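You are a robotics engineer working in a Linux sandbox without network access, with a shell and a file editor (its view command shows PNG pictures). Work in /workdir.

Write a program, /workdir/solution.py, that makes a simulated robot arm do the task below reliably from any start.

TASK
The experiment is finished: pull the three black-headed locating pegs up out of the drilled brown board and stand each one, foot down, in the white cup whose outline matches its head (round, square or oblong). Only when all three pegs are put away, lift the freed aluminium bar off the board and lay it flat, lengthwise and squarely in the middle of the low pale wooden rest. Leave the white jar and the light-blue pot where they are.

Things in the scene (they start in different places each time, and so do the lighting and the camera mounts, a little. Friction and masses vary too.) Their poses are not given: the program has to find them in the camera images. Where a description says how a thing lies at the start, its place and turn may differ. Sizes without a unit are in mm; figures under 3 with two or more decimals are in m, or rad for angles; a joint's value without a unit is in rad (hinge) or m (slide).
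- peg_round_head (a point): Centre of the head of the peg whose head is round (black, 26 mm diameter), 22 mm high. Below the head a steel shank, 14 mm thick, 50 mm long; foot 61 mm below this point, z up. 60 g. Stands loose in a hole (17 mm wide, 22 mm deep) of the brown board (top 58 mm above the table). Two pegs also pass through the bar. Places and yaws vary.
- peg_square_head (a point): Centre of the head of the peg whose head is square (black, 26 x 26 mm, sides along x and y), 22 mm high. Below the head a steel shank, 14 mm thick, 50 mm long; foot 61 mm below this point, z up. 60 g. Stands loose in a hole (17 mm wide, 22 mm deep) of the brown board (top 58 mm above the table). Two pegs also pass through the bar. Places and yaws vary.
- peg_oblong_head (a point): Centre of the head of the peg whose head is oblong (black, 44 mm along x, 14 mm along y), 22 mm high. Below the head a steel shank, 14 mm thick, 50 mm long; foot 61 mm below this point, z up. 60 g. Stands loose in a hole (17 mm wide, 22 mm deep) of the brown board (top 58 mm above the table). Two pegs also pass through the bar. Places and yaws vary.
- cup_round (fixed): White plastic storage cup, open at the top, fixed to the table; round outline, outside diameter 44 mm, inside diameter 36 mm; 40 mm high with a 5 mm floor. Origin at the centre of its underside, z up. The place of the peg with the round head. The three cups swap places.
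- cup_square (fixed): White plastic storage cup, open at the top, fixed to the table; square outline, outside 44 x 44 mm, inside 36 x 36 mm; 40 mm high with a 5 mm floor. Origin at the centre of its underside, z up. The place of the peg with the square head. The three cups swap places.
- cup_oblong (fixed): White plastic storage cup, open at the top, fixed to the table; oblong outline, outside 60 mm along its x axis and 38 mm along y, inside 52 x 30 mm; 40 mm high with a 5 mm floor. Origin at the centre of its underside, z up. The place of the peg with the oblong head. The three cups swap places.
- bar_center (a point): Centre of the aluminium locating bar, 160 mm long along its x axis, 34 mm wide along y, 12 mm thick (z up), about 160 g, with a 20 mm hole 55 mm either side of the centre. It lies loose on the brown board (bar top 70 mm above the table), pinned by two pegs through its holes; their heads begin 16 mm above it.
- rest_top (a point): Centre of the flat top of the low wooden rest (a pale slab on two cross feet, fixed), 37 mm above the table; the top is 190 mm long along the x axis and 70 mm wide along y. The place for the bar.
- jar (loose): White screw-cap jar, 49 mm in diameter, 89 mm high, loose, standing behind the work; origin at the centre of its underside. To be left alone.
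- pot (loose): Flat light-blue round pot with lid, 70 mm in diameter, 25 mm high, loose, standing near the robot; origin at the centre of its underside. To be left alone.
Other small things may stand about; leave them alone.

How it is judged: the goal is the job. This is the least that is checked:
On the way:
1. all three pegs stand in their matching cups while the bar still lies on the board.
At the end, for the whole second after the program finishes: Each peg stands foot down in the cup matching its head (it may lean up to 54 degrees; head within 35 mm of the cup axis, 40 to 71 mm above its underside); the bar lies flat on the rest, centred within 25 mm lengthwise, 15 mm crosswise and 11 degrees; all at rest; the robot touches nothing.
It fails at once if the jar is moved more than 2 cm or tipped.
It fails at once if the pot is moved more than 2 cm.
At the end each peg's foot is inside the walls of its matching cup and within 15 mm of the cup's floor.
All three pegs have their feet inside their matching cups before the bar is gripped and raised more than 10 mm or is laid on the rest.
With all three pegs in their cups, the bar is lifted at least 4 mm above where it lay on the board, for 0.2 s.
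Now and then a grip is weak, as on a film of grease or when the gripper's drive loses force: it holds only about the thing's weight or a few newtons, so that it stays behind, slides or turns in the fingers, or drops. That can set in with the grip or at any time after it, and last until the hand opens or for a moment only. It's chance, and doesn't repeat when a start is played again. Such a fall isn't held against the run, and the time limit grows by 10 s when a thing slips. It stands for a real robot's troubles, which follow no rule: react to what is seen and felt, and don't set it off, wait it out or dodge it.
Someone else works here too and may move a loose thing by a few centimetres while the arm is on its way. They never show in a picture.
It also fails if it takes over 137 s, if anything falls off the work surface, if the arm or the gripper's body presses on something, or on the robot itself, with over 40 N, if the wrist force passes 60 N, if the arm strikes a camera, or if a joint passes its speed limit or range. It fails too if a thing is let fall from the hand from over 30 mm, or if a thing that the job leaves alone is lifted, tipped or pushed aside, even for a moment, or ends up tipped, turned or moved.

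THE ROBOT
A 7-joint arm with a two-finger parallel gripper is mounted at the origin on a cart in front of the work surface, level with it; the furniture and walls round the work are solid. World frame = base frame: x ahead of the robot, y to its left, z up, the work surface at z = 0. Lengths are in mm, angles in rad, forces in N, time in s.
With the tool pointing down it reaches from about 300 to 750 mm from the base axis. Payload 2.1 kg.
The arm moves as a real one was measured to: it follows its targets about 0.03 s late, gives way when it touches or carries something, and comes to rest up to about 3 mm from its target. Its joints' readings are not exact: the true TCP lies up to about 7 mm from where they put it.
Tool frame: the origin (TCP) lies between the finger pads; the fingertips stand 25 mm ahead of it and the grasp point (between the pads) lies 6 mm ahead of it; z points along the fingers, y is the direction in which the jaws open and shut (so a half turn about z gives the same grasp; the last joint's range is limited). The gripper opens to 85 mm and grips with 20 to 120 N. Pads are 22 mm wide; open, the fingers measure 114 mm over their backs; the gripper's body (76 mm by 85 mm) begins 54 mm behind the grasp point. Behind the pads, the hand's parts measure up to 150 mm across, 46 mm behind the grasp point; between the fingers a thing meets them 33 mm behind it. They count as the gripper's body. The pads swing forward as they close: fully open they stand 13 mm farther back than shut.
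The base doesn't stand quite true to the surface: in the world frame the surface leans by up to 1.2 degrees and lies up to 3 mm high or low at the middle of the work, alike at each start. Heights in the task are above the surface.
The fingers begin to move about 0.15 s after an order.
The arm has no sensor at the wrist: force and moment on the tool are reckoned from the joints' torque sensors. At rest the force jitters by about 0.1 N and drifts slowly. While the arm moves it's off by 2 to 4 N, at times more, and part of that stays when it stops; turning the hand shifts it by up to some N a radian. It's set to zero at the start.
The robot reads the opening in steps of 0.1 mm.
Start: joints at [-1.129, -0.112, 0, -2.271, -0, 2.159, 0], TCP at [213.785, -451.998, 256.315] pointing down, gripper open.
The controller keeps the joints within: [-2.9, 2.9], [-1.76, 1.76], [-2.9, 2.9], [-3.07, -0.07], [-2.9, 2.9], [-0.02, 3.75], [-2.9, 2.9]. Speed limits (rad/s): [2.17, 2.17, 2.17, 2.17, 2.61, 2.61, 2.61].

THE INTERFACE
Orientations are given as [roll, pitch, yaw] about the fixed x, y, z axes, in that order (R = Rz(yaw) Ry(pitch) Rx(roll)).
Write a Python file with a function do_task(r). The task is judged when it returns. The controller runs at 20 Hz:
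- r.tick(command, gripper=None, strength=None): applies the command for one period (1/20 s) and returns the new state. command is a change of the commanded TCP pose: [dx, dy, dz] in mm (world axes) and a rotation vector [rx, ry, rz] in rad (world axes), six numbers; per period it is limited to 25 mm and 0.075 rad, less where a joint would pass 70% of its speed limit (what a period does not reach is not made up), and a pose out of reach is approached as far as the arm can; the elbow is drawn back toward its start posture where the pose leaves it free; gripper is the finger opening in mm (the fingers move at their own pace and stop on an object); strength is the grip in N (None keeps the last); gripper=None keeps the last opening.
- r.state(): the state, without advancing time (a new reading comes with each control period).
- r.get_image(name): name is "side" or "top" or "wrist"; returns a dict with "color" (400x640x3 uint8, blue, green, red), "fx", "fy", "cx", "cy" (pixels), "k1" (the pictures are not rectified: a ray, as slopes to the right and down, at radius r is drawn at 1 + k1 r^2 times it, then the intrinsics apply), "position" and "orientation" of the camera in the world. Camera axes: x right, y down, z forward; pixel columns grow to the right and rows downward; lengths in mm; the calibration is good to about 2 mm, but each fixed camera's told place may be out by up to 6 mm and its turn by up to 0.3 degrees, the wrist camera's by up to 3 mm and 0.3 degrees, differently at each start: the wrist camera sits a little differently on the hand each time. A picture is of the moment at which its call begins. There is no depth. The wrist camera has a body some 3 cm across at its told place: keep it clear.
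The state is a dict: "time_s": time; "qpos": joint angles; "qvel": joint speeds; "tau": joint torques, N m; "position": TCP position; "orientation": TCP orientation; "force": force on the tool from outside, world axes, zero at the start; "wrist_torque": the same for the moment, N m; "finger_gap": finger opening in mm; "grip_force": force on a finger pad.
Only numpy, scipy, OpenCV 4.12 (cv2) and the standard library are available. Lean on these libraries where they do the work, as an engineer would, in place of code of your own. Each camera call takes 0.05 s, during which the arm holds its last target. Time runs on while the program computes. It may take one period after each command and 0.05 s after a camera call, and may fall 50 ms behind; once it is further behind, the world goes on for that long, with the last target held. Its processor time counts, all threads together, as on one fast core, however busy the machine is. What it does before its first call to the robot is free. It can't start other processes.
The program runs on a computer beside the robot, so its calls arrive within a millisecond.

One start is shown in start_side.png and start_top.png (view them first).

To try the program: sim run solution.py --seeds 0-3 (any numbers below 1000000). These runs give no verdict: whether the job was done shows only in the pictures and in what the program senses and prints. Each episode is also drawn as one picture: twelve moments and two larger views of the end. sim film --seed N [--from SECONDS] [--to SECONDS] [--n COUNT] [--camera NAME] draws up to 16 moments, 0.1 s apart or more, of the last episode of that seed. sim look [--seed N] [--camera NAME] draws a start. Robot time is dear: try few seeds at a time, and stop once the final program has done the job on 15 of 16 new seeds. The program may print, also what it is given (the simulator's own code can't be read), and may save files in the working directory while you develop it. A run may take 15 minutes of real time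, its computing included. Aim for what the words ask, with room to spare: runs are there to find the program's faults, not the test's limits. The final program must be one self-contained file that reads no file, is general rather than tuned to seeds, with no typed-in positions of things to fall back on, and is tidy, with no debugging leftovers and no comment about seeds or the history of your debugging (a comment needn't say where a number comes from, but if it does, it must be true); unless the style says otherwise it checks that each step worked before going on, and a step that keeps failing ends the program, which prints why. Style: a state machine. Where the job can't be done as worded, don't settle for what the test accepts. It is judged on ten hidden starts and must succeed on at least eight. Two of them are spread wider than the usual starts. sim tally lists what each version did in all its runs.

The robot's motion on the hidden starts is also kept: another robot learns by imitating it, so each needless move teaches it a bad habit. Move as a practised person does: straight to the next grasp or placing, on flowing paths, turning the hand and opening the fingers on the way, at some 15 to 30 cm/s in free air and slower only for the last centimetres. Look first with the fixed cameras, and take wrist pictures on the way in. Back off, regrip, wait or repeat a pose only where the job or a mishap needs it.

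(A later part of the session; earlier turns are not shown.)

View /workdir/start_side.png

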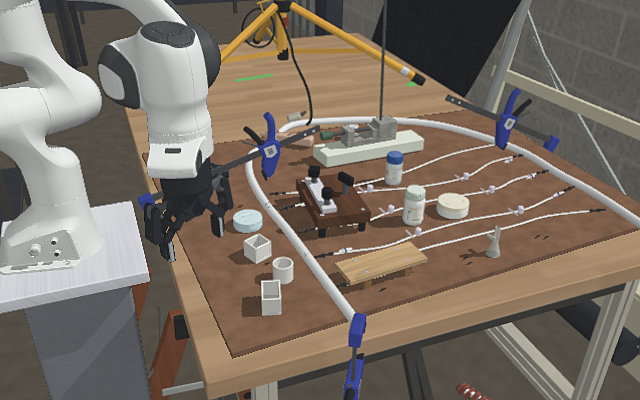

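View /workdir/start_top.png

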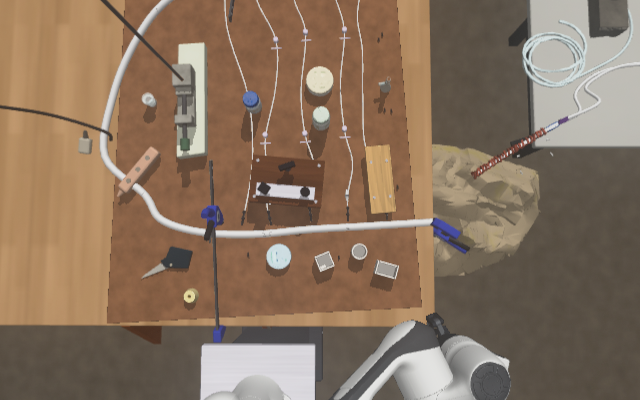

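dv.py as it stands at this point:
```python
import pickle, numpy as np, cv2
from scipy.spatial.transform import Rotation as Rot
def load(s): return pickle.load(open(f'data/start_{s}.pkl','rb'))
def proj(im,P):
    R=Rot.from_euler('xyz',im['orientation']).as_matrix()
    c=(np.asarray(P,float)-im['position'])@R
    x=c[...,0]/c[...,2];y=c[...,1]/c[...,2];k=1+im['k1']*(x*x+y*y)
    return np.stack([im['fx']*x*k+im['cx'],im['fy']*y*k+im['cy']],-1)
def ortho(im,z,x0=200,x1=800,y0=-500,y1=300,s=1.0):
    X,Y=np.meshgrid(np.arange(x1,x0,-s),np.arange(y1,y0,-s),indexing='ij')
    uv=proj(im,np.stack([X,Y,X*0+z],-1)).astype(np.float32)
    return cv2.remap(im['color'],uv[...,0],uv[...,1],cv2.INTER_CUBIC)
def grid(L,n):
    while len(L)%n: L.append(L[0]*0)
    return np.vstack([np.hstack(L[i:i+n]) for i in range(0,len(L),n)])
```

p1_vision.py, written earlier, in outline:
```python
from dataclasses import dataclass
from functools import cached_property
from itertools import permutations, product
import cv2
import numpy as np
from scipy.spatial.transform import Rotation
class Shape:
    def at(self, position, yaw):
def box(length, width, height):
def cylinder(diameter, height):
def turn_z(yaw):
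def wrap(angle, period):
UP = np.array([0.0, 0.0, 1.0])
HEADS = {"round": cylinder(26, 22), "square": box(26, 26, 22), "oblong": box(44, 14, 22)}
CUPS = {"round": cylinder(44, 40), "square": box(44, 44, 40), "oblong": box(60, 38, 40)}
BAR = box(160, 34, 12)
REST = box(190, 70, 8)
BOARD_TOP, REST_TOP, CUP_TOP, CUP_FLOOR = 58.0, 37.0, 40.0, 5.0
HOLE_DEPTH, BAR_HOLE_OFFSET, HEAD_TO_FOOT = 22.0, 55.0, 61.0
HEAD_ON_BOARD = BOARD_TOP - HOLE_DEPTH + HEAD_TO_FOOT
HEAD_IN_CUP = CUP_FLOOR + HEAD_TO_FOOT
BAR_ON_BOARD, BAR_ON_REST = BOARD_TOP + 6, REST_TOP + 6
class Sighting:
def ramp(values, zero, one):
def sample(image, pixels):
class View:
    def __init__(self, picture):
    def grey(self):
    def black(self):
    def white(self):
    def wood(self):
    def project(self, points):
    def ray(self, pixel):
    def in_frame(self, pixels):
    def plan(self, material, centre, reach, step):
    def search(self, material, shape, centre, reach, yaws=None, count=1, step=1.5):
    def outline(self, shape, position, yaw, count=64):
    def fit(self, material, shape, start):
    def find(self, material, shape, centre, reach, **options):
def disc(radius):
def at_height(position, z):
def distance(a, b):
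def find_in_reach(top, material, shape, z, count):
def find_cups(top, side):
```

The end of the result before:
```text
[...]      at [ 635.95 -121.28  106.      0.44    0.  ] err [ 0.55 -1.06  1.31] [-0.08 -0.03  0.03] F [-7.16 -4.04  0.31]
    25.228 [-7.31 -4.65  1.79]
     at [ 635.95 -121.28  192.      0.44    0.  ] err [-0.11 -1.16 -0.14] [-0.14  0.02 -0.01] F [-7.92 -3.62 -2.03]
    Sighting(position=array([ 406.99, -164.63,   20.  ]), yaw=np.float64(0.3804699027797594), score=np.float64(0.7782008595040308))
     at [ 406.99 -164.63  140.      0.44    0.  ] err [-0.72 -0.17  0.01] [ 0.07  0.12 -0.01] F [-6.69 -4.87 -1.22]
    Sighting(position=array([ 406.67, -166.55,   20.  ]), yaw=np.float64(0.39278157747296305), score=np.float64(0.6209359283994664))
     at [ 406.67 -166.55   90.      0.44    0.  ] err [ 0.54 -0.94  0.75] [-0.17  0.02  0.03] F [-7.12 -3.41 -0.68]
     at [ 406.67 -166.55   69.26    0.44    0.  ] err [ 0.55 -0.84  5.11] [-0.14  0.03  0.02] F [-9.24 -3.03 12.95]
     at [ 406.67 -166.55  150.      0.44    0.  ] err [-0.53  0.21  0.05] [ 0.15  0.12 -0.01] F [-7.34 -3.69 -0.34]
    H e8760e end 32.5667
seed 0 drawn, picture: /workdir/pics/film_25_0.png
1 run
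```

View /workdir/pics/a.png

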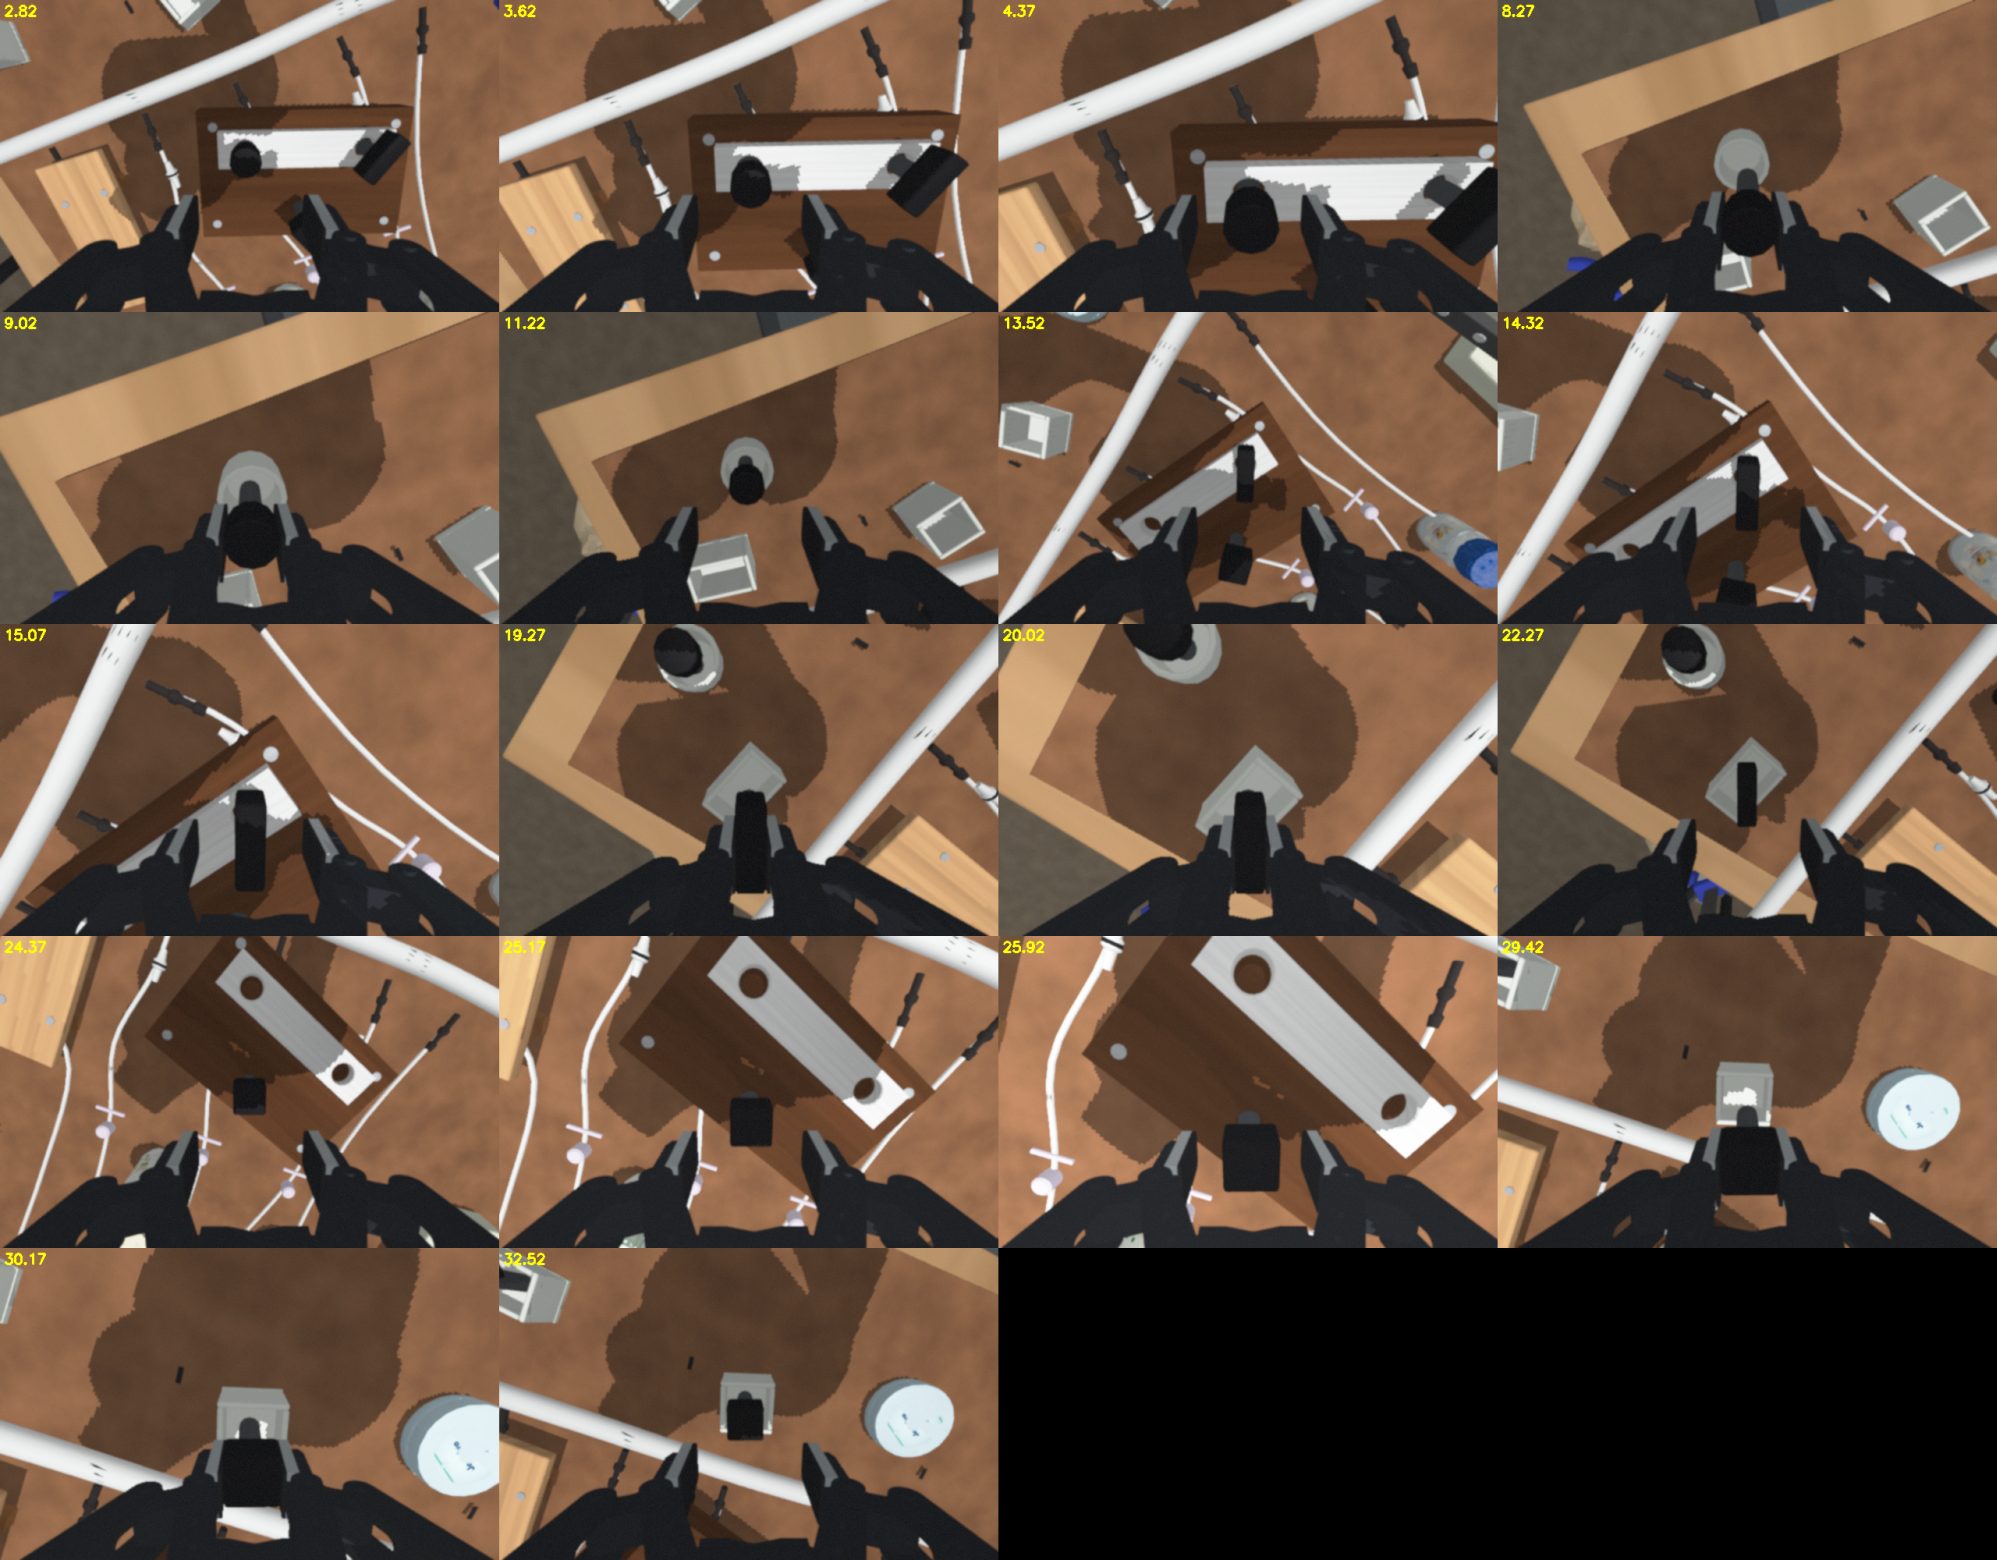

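```bash
cd /workdir; cat > an.py <<'E'
from dv import *
np.set_printoptions(precision=2,suppress=True,linewidth=170)
T,I=pickle.load(open('data/run_0.pkl','rb'))
c=np.array([t[0] for t in T]);P=np.array([t[2]['position'] for t in T]);C=I[0][1]['position']+np.cumsum(c[:,:3],0)
e=C-P
for ax in range(3):
    A=np.stack([np.roll(c[:,ax],k) for k in range(3)]+[np.ones(len(c))],1);w=np.linalg.lstsq(A,e[:,ax],rcond=None)[0];print(w,np.std(e[:,ax]-A@w))
for t in T:
    s=t[2]
    if 3.6<s['time_s']<6.2 or 8.2<s['time_s']<10.6: print('%.2f'%s['time_s'],s['position'],s['force'],'%.1f %.1f'%(s['finger_gap'],s['grip_force']),t[1],s['wrist_torque'])
def fk(q):
    M=np.eye(4)
    for a,d,al,th in zip([0,0,0,82.5,-82.5,0,88],[333,0,316,0,384,0,0],np.array([0,-1,1,1,-1,1,1])*np.pi/2,q):
        ca,sa,ct,st=np.cos(al),np.sin(al),np.cos(th),np.sin(th)
        M=M@np.array([[ct,-st,0,a],[st*ca,ct*ca,-sa,-d*sa],[st*sa,ct*sa,ca,d*ca],[0,0,0,1]])
    return M
for t in T[::120]:
    s=t[2];M=fk(s['qpos']);print(s['qpos'],M[:3,:3].T@(s['position']-M[:3,3]),Rot.from_matrix(M[:3,:3].T@Rot.from_euler('xyz',s['orientation']).as_matrix()).as_rotvec())
# colours
from p1_vision import *
for s in range(24):
    d=load(s);top=View(d['top']);bar=find_in_reach(top,top.grey,BAR,64,4)[0];pegs=find_pegs(top,bar);rest=find_in_reach(top,top.wood,REST,33,3)[0]
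    f=lambda p,r:np.median(top.plan(d['top']['color'].astype(np.float32),p,r,2)[0].reshape(-1,3),0)
    m=f(np.array([500,-100,0]),250);w=f(rest.position,25);h=lambda c:(c[1]-c[0])/(c[2]-c[0]);ch=lambda c:(c[2]-c[0])/(c[2]+c[0])
    hd=f(pegs['round'].position,6);b=f(bar.position,10)
    print(s,'mat',m,'hue %.2f %.2f'%(h(m),h(w)),'chroma mat %.2f rest %.2f head %.2f bar %.2f'%(ch(m),ch(w),ch(hd),ch(b)),hd,b)
E
python3 an.py
```

```text
[ 0.79  0.51 -0.73  0.03] 0.6959316556954045
[ 0.33  1.35 -1.27  0.58] 0.5878592890903612
[ 1.04  0.83 -1.27 -0.13] 1.0961958609321922
3.62 [ 558.45 -159.17  152.76] [-6.11 -0.22 -0.88] 55.0 0.0 55 [-0.15  1.09  0.25]
3.72 [ 557.83 -159.32  152.11] [-5.9  -0.2  -0.61] 55.0 0.0 55 [-0.15  1.02  0.24]
3.77 [ 557.36 -159.27  151.06] [-5.91 -0.49  0.71] 55.0 0.0 55 [-0.16  1.01  0.23]
3.82 [ 556.96 -159.08  148.11] [-5.4  -1.09  2.02] 55.0 0.0 55 [-0.24  0.92  0.19]
3.87 [ 556.85 -158.65  142.3 ] [-6.23 -1.08  2.22] 55.0 0.0 55 [-0.23  1.06  0.23]
3.92 [ 556.93 -157.98  133.78] [-5.77 -0.17  1.35] 55.0 0.0 55 [-0.09  0.98  0.24]
3.97 [ 557.05 -157.42  123.77] [-6.36 -0.17  0.03] 55.0 0.0 55 [-0.09  1.09  0.26]
4.02 [ 557.26 -157.2   114.17] [-6.28  1.04 -0.68] 55.0 0.0 55 [0.12 1.04 0.28]
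4.07 [ 557.6  -157.39  106.72] [-6.06  1.04 -1.48] 55.0 0.0 55 [0.11 1.04 0.28]
4.12 [ 557.99 -157.68  102.53] [-5.22  0.23 -1.95] 55.0 0.0 55 [-0.    0.9   0.24]
4.17 [ 558.29 -157.9   101.86] [-5.51  0.53 -1.28] 55.0 0.0 55 [0.04 0.95 0.25]
4.22 [ 558.91 -158.12  103.49] [-4.82  0.7  -0.82] 55.0 0.0 55 [0.04 0.87 0.23]
4.27 [ 559.45 -158.31  105.67] [-4.38 -0.01 -0.48] 55.0 0.0 55 [-0.12  0.78  0.19]
4.32 [ 559.29 -158.33  107.01] [-4.54  0.28 -0.94] 55.0 0.0 55 [-0.11  0.83  0.2 ]
4.37 [ 558.99 -158.25  107.23] [-4.72 -0.01 -1.65] 55.0 0.0 55 [-0.15  0.88  0.2 ]
4.47 [ 558.29 -158.15  106.47] [-4.64 -0.06 -1.8 ] 55.0 0.0 0 [-0.14  0.83  0.18]
4.52 [ 558.14 -158.26  106.35] [-4.54 -0.21 -1.41] 55.0 0.0 0 [-0.15  0.8   0.18]
4.57 [ 558.09 -158.32  106.29] [-4.6  -0.21 -1.35] 55.0 0.0 0 [-0.14  0.82  0.19]
4.62 [ 558.11 -158.3   106.27] [-4.69 -0.3  -1.36] 49.1 0.0 0 [-0.15  0.82  0.19]
4.67 [ 558.08 -158.21  106.19] [-4.67 -0.28 -1.45] 41.8 0.0 0 [-0.14  0.84  0.19]
4.72 [ 558.09 -158.05  106.13] [-4.65 -0.08 -1.31] 34.2 0.0 0 [-0.13  0.84  0.18]
4.77 [ 558.1  -157.95  106.07] [-4.68 -0.2  -1.31] 26.7 0.0 0 [-0.15  0.83  0.19]
4.82 [ 558.24 -158.06  106.32] [-4.26 -0.3  -1.18] 24.5 49.0 0 [-0.18  0.74  0.2 ]
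4.87 [ 558.19 -158.14  106.26] [-4.9  -0.02 -1.08] 24.5 49.1 0 [-0.07  0.83  0.19]
4.92 [ 558.18 -158.1   106.23] [-4.84 -0.07 -0.07] 24.5 49.1 0 [-0.14  0.87  0.2 ]
4.97 [ 558.19 -158.12  106.23] [-4.87 -0.16 -0.08] 24.5 49.1 0 [-0.15  0.88  0.2 ]
5.02 [ 558.23 -158.11  106.24] [-4.97 -0.17 -0.15] 24.5 49.1 0 [-0.13  0.89  0.2 ]
5.07 [ 558.23 -158.09  106.23] [-4.96 -0.18 -0.1 ] 24.5 49.1 0 [-0.13  0.89  0.2 ]
5.12 [ 558.22 -158.14  106.25] [-4.98 -0.15 -0.03] 24.5 49.1 0 [-0.13  0.89  0.21]
5.17 [ 558.21 -158.1   106.22] [-5.03 -0.31 -0.07] 24.5 49.1 0 [-0.13  0.89  0.21]
5.22 [ 558.22 -158.05  106.23] [-4.96 -0.21  0.02] 24.5 49.1 0 [-0.13  0.89  0.2 ]
5.27 [ 558.25 -158.07  106.28] [-4.9  -0.23 -0.92] 24.5 49.0 0 [-0.15  0.89  0.21]
5.32 [ 558.28 -158.05  106.41] [-5.   -0.19 -2.51] 24.5 49.0 0 [-0.15  0.88  0.2 ]
5.37 [ 558.56 -158.21  107.21] [-5.03 -0.04 -2.76] 24.5 49.0 0 [-0.12  0.93  0.21]
5.42 [ 558.9  -158.34  109.28] [-5.14 -0.36 -3.41] 24.5 49.0 0 [-0.19  0.93  0.21]
5.47 [ 558.96 -158.44  112.93] [-5.2  -0.42 -3.29] 24.5 49.0 0 [-0.2   0.93  0.21]
5.52 [ 558.91 -158.46  118.13] [-4.88 -1.19 -3.45] 24.5 49.0 0 [-0.34  0.88  0.17]
5.57 [ 558.96 -158.51  124.52] [-4.94 -0.96 -3.09] 24.5 49.0 0 [-0.29  0.9   0.19]
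5.62 [ 558.97 -158.42  131.36] [-5.68 -0.59 -2.4 ] 24.5 49.0 0 [-0.24  1.02  0.22]
5.67 [ 558.91 -158.36  138.24] [-4.44 -0.9  -2.29] 24.5 49.0 0 [-0.29  0.82  0.16]
5.72 [ 558.87 -158.35  145.06] [-4.16 -1.37 -2.97] 24.5 49.0 0 [-0.4   0.78  0.14]
5.77 [ 558.81 -158.33  151.66] [-4.94 -0.55 -2.33] 24.5 49.0 0 [-0.22  0.9   0.2 ]
5.82 [ 558.82 -158.38  158.25] [-5.2   0.06 -2.73] 24.5 49.0 0 [-0.14  0.97  0.22]
5.87 [ 558.8  -158.41  164.66] [-4.23  0.1  -2.2 ] 24.5 49.0 0 [-0.1   0.77  0.18]
5.92 [ 558.78 -158.44  170.91] [-4.33 -1.36 -2.27] 24.5 49.0 0 [-0.37  0.81  0.15]
5.97 [ 558.72 -158.42  176.67] [-4.45 -1.36 -1.86] 24.5 49.0 0 [-0.34  0.81  0.15]
6.02 [ 558.64 -158.35  181.7 ] [-4.74 -0.12 -2.08] 24.5 49.0 0 [-0.17  0.87  0.19]
6.07 [ 558.57 -158.32  185.89] [-4.56  0.13 -2.04] 24.5 49.0 0 [-0.13  0.84  0.2 ]
6.12 [ 558.5  -158.27  189.04] [-4.81  0.36 -2.77] 24.5 49.0 0 [-0.12  0.9   0.21]
6.17 [ 558.44 -158.28  191.08] [-4.58  0.35 -2.41] 24.5 49.0 0 [-0.11  0.83  0.19]
8.22 [ 302.85 -317.52  139.7 ] [-3.72  0.02 -0.9 ] 24.5 49.0 0 [-0.09  0.66  0.17]
8.27 [ 302.89 -317.49  139.72] [-3.92 -0.02 -0.85] 24.5 49.0 0 [-0.11  0.7   0.16]
8.37 [ 302.3  -317.99  139.68] [-4.03 -0.71 -0.5 ] 24.5 49.0 0 [-0.17  0.69  0.15]
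8.42 [ 301.98 -318.03  139.04] [-4.43 -0.43  0.86] 24.5 49.0 0 [-0.13  0.76  0.18]
8.47 [ 301.65 -318.02  136.38] [-4.07 -0.48  2.05] 24.5 49.0 0 [-0.13  0.67  0.15]
8.52 [ 301.42 -318.1   130.64] [-4.21 -0.52  2.24] 24.5 49.0 0 [-0.13  0.68  0.15]
8.57 [ 301.3  -318.41  121.99] [-4.52  0.29  1.52] 24.5 49.0 0 [0.01 0.76 0.18]
8.62 [ 301.26 -319.13  111.72] [-4.89 -1.11 -0.73] 24.5 49.0 0 [-0.24  0.83  0.17]
8.67 [ 301.38 -320.01  101.58] [-5.68 -0.6  -1.65] 24.5 49.0 0 [-0.14  0.97  0.22]
8.72 [ 301.47 -320.76   93.22] [-4.98 -0.84 -2.18] 24.5 49.0 0 [-0.19  0.86  0.19]
8.77 [ 301.62 -321.28   87.77] [-4.72 -0.54 -3.11] 24.5 49.0 0 [-0.16  0.83  0.18]
8.82 [ 301.99 -321.65   85.84] [-5.04 -0.18 -2.85] 24.5 49.0 0 [-0.1   0.85  0.2 ]
8.87 [ 302.59 -322.12   86.76] [-5.01  0.02 -1.77] 24.5 49.0 0 [-0.06  0.88  0.2 ]
8.92 [ 303.31 -322.66   88.72] [-4.74 -0.56 -1.16] 24.5 49.0 0 [-0.18  0.83  0.2 ]
8.97 [ 303.41 -322.63   90.19] [-5.27 -0.9  -0.91] 24.5 49.0 0 [-0.26  0.92  0.2 ]
9.02 [ 303.19 -322.4    90.73] [-5.56 -0.86 -1.04] 24.5 49.0 0 [-0.25  0.99  0.2 ]
9.12 [ 302.95 -322.22   90.48] [-5.57 -1.32 -1.7 ] 24.5 49.0 0 [-0.31  0.99  0.19]
9.17 [ 302.99 -322.12   90.4 ] [-5.48 -1.19 -1.44] 24.5 49.0 0 [-0.29  0.97  0.19]
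9.22 [ 302.93 -321.97   90.15] [-5.56 -1.32 -1.03] 24.5 49.0 0 [-0.31  0.97  0.2 ]
9.27 [ 302.73 -321.73   89.59] [-5.45 -1.12 -0.41] 24.5 49.0 0 [-0.27  0.96  0.2 ]
9.32 [ 302.46 -321.55   88.76] [-5.4  -1.02 -0.34] 24.5 49.0 0 [-0.22  0.93  0.19]
9.37 [ 302.35 -321.58   87.6 ] [-4.8  -0.8  -0.48] 24.5 49.0 0 [-0.19  0.83  0.18]
9.42 [ 302.38 -321.69   86.17] [-5.27 -1.18 -0.57] 24.5 49.0 0 [-0.27  0.9   0.19]
9.47 [ 302.4  -321.75   84.5 ] [-5.18 -1.27 -0.51] 24.5 49.0 0 [-0.27  0.89  0.19]
9.52 [ 302.39 -321.71   82.65] [-4.96 -1.32 -0.91] 24.5 49.0 0 [-0.3   0.85  0.17]
9.57 [ 302.4  -321.72   80.77] [-5.27 -1.27 -0.58] 24.5 49.0 0 [-0.28  0.91  0.18]
9.62 [ 302.43 -321.69   78.84] [-5.19 -1.51 -0.52] 24.5 49.0 0 [-0.31  0.89  0.18]
9.67 [ 302.44 -321.71   76.92] [-5.71 -2.08 -0.2 ] 24.5 49.0 0 [-0.4   0.94  0.18]
9.72 [ 302.53 -321.79   75.1 ] [-7.28  1.57 22.97] 24.5 51.9 0 [0.68 1.33 0.17]
9.77 [ 303.51 -322.46   75.38] [-5.27 -2.27  0.94] 24.5 49.2 0 [-0.51  0.89  0.18]
9.82 [ 303.56 -322.45   75.3 ] [-5.36 -1.8   4.98] 24.5 49.5 0 [-0.35  0.96  0.17]
9.87 [ 303.55 -322.47   75.3 ] [-5.43 -1.55  4.94] 24.5 49.6 0 [-0.25  0.95  0.16]
9.92 [ 303.54 -322.46   75.28] [-5.41 -1.85  5.27] 24.5 49.6 0 [-0.34  0.96  0.17]
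9.97 [ 303.51 -322.46   75.27] [-5.54 -1.9   5.28] 24.5 49.6 55 [-0.32  0.97  0.16]
10.02 [ 303.54 -322.48   75.27] [-5.67 -2.    5.32] 24.5 49.6 55 [-0.36  1.    0.17]
10.07 [ 303.53 -322.5    75.29] [-5.57 -2.01  5.44] 24.5 49.6 55 [-0.35  1.    0.17]
10.12 [ 303.25 -322.25   74.82] [-5.07 -1.83  0.38] 30.4 0.0 55 [-0.35  0.89  0.16]
10.17 [ 302.9  -321.89   74.09] [-4.89 -1.67  0.04] 37.7 0.0 55 [-0.34  0.82  0.14]
10.22 [ 302.73 -321.67   73.61] [-4.87 -2.13 -0.14] 45.3 0.0 55 [-0.41  0.83  0.14]
10.27 [ 302.76 -321.67   73.56] [-4.72 -2.21  0.24] 52.7 0.0 55 [-0.44  0.81  0.14]
10.32 [ 302.89 -321.74   73.59] [-4.72 -2.37  0.14] 54.9 0.0 55 [-0.46  0.8   0.14]
10.37 [ 302.91 -321.76   73.6 ] [-4.91 -2.18  0.12] 55.0 0.0 55 [-0.43  0.82  0.14]
10.42 [ 302.94 -321.74   73.61] [-4.8  -2.27  0.18] 55.0 0.0 55 [-0.43  0.82  0.14]
10.47 [ 302.94 -321.75   73.63] [-4.69 -2.01 -0.02] 55.0 0.0 55 [-0.41  0.82  0.14]
10.52 [ 303.25 -322.02   74.37] [-5.09 -1.84 -1.62] 55.0 0.0 55 [-0.39  0.9   0.16]
10.57 [ 303.86 -322.53   77.24] [-4.88 -2.15 -2.65] 55.0 0.0 55 [-0.44  0.86  0.15]
[-1.13 -0.11  0.   -2.27 -0.    2.16 -0.  ] [  0.   -0.  255.4] [ 0.  0. -0.]
[-0.34  0.2   0.07 -2.06 -0.02  2.26  0.04] [  0.   -0.  255.4] [0. 0. 0.]
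[-0.47  0.04  0.23 -2.27 -0.01  2.32  0.49] [ -0.   -0.  255.4] [ 0. -0. -0.]
[-0.54  0.16 -0.18 -2.26  0.04  2.41  0.16] [ -0.   -0.  255.4] [ 0. -0.  0.]
[-0.33  0.45  0.15 -1.81 -0.09  2.25 -0.59] [  0.   -0.  255.4] [0. 0. 0.]
[-0.36  0.09 -0.03 -2.6  -0.    2.69 -0.83] [  0.   -0.  255.4] [0. 0. 0.]
0 mat [ 65.99  91.88 128.56] hue 0.41 0.51 chroma mat 0.32 rest 0.29 head -0.01 bar -0.00 [49.64 48.03 48.56] [224.88 225.   224.12]
1 mat [ 62.52  90.48 129.1 ] hue 0.42 0.59 chroma mat 0.35 rest 0.33 head -0.03 bar 0.01 [41.59 40.68 39.55] [181.03 190.31 182.94]
2 mat [ 66.34  94.22 133.98] hue 0.41 0.59 chroma mat 0.34 rest 0.31 head -0.01 bar -0.02 [50.53 49.53 49.28] [212.03 210.99 205.75]
3 mat [ 67.28  91.91 129.28] hue 0.40 0.56 chroma mat 0.32 rest 0.28 head -0.02 bar -0.01 [78.19 74.57 74.59] [221.01 218.   214.67]
4 mat [ 69.35  99.   139.99] hue 0.42 0.62 chroma mat 0.34 rest 0.28 head -0.03 bar -0.02 [51.26 48.37 48.09] [216.4  214.   209.03]
5 mat [ 67.11  96.25 139.48] hue 0.40 0.63 chroma mat 0.35 rest 0.28 head -0.01 bar -0.03 [58.41 56.62 56.77] [217.16 211.53 205.19]
6 mat [ 65.03  88.31 124.17] hue 0.39 0.55 chroma mat 0.31 rest 0.28 head 0.04 bar -0.00 [56.66 56.04 61.66] [187.   184.68 185.36]
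7 mat [ 60.09  84.5  120.4 ] hue 0.40 0.56 chroma mat 0.33 rest 0.32 head -0.02 bar -0.01 [56.07 54.69 53.93] [204.47 202.98 200.99]
8 mat [ 67.28  99.02 144.91] hue 0.41 0.76 chroma mat 0.37 rest 0.26 head -0.01 bar -0.03 [62.94 61.   61.81] [224.   216.38 209.  ]
9 mat [ 66.21  94.08 133.86] hue 0.41 0.53 chroma mat 0.34 rest 0.32 head -0.03 bar -0.01 [58.35 55.17 55.09] [218.64 218.   216.16]
10 mat [ 71.89  97.27 136.67] hue 0.39 0.58 chroma mat 0.31 rest 0.30 head 0.05 bar -0.01 [56.03 56.44 62.02] [223.38 219.76 218.29]
11 mat [ 62.31  87.   123.19] hue 0.41 0.53 chroma mat 0.33 rest 0.31 head -0.04 bar -0.01 [40.52 37.69 37.34] [192.79 192.66 188.96]
12 mat [ 67.86  94.91 133.69] hue 0.41 0.56 chroma mat 0.33 rest 0.29 head -0.03 bar -0.00 [58.11 55.44 55.25] [224. 224. 223.]
13 mat [ 69.09  93.96 128.65] hue 0.42 0.59 chroma mat 0.30 rest 0.31 head 0.01 bar -0.02 [67.12 66.27 68.38] [225.48 225.44 218.  ]
14 mat [ 68.06  95.41 136.  ] hue 0.40 0.58 chroma mat 0.33 rest 0.30 head -0.02 bar -0.03 [54.38 52.19 51.84] [216.16 211.38 205.38]
15 mat [ 73.31 102.38 143.5 ] hue 0.41 0.58 chroma mat 0.32 rest 0.28 head 0.04 bar -0.01 [69.94 69.94 76.  ] [209.   208.08 206.91]
16 mat [ 68.18  97.05 136.88] hue 0.42 0.62 chroma mat 0.34 rest 0.31 head -0.05 bar -0.01 [53.14 50.77 48.41] [218.   216.59 214.23]
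17 mat [ 58.81  83.51 120.09] hue 0.40 0.56 chroma mat 0.34 rest 0.33 head 0.06 bar 0.00 [52.   54.   58.75] [191.59 196.   192.03]
18 mat [ 63.    88.5  124.66] hue 0.41 0.63 chroma mat 0.33 rest 0.29 head -0.02 bar -0.02 [48.34 47.16 46.27] [210.75 208.21 202.73]
19 mat [ 65.94  89.61 125.56] hue 0.40 0.53 chroma mat 0.31 rest 0.30 head 0.03 bar -0.02 [57.47 57.19 60.74] [215.12 209.9  205.73]
20 mat [ 61.    84.01 116.5 ] hue 0.41 0.59 chroma mat 0.31 rest 0.29 head -0.03 bar -0.00 [41.66 39.54 39.45] [184.25 188.31 183.62]
21 mat [ 67.99  91.62 127.25] hue 0.40 0.53 chroma mat 0.30 rest 0.29 head 0.03 bar -0.01 [60.   59.59 63.66] [194.77 191.39 192.72]
22 mat [ 69.44  98.04 141.78] hue 0.40 0.64 chroma mat 0.34 rest 0.26 head -0.01 bar -0.01 [60.79 58.37 59.13] [221. 217. 215.]
23 mat [ 56.34  78.97 112.68] hue 0.40 0.61 chroma mat 0.33 rest 0.32 head -0.04 bar -0.00 [39.16 36.89 36.47] [145.67 144.48 144.69]
```

```bash
cd /workdir; cat > an.py <<'E'
from dv import *
d=load(8)
a=cv2.resize(d['side']['color'][90:250,190:390],None,fx=5,fy=5,interpolation=cv2.INTER_CUBIC)
b=cv2.resize(d['top']['color'][110:270,150:350],None,fx=5,fy=5,interpolation=cv2.INTER_CUBIC)
cv2.imwrite('pics/a.png',np.hstack([a,b]))
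E
python3 an.py
```

View /workdir/pics/a.png

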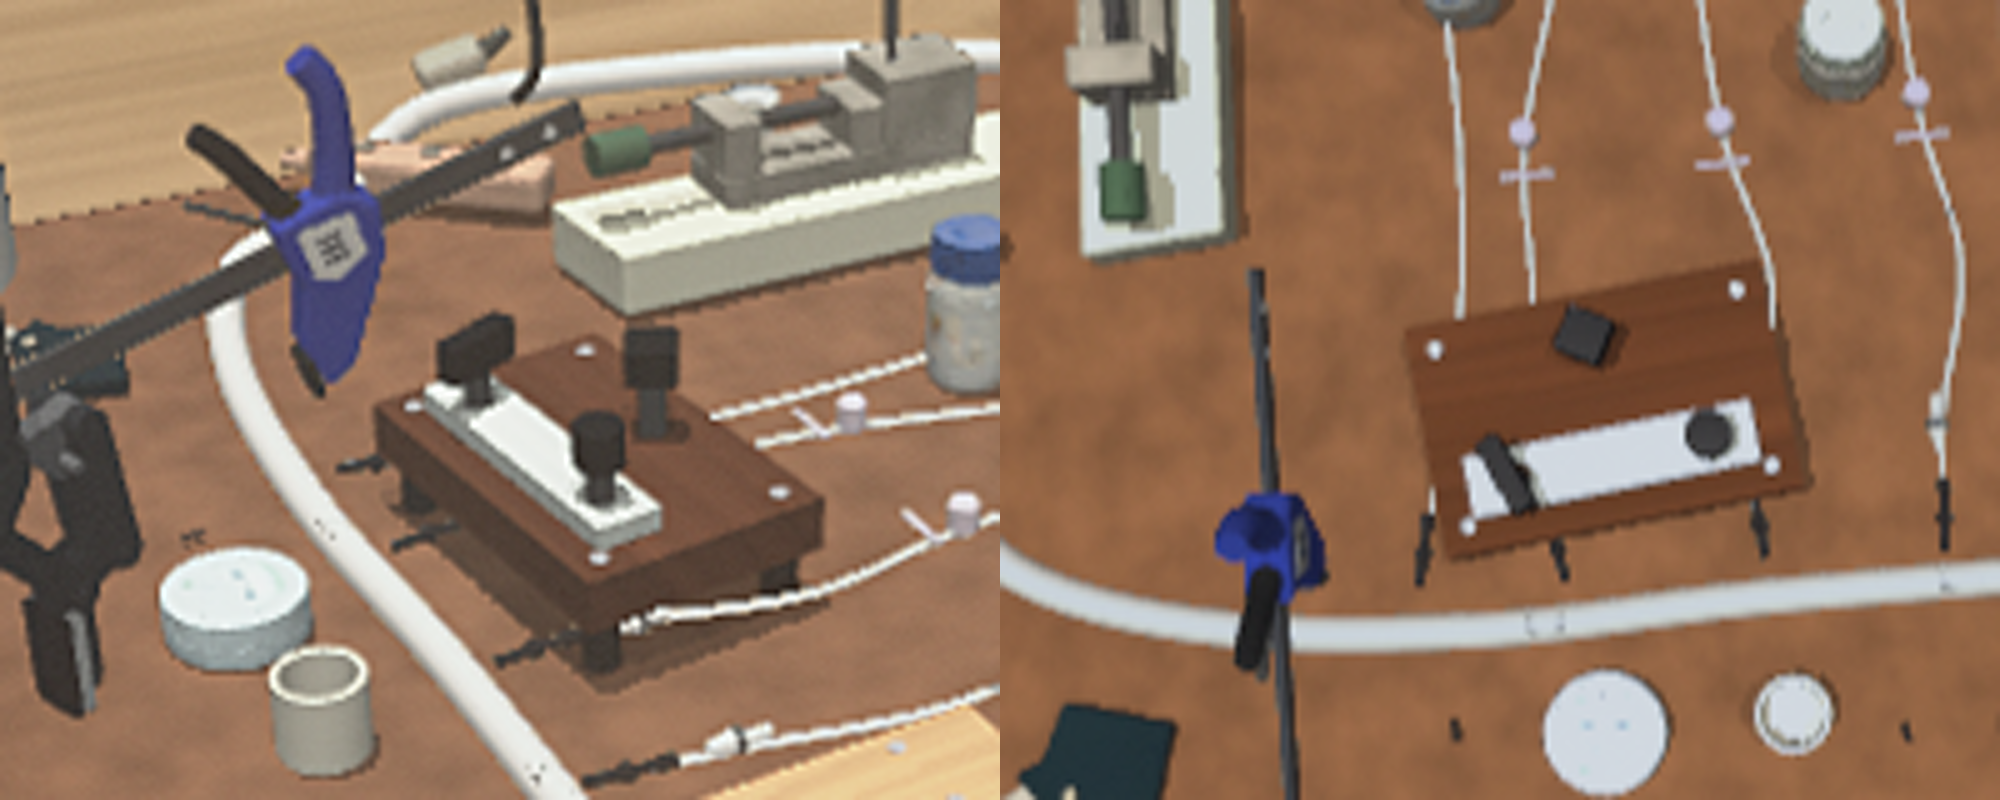

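```bash
cd /workdir; cat > an.py <<'E'
from dv import *
from p1_vision import *
d=load(8);t=View(d['top']);s=View(d['side'])
def tri(a,b):
    r1=s.ray((190+a[0]/5,90+a[1]/5));r2=t.ray((150+(b[0]-1000)/5,110+b[1]/5))
    k=np.linalg.lstsq(np.stack([r1,-r2],1),t.origin-s.origin,rcond=None)[0];return (t.origin+k[1]*r2).round()
print(tri((302,55),(1232,535)),tri((197,132),(1248,660)),tri((578,105),(1255,270)),tri((325,528),(1545,622)))
bar=find_in_reach(t,t.grey,BAR,64,4)[0]
for a,b in (((375,405),(1450,560)),((595,585),(1812,485)),((822,495),(1762,258)),((595,335),(1405,330))): p=tri(a,b);print(p,(p-bar.position)@turn_z(bar.yaw))
print(find_pegs(t,bar))
E
python3 an.py
```

```text
[507. 107. 203.] [445. 106. 174.] [646. 106. 148.] [461. -25.  16.]
[496.  23.  51.] [ 99.45038736  36.5420545  -13.        ]
[ 532. -178.   53.] [-104.74431378   37.77656875  -11.        ]
[ 660. -154.   52.] [-104.47384222  -92.45371515  -12.        ]
[625.  46.  48.] [ 98.55535927 -94.48923537 -16.        ]
{'round': Sighting(position=array([ 559.43948925, -121.7659861 ,   97.        ]), yaw=np.float64(0.0), score=np.float64(0.678231270282584)), 'oblong': Sighting(position=array([541.21947334, -14.60804242,  97.        ]), yaw=np.float64(0.5795047395011069), score=np.float64(0.708805164132303)), 'square': Sighting(position=array([614.77951037, -56.93167918,  97.        ]), yaw=np.float64(1.1123045909332927), score=np.float64(0.740055995939079))}
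```

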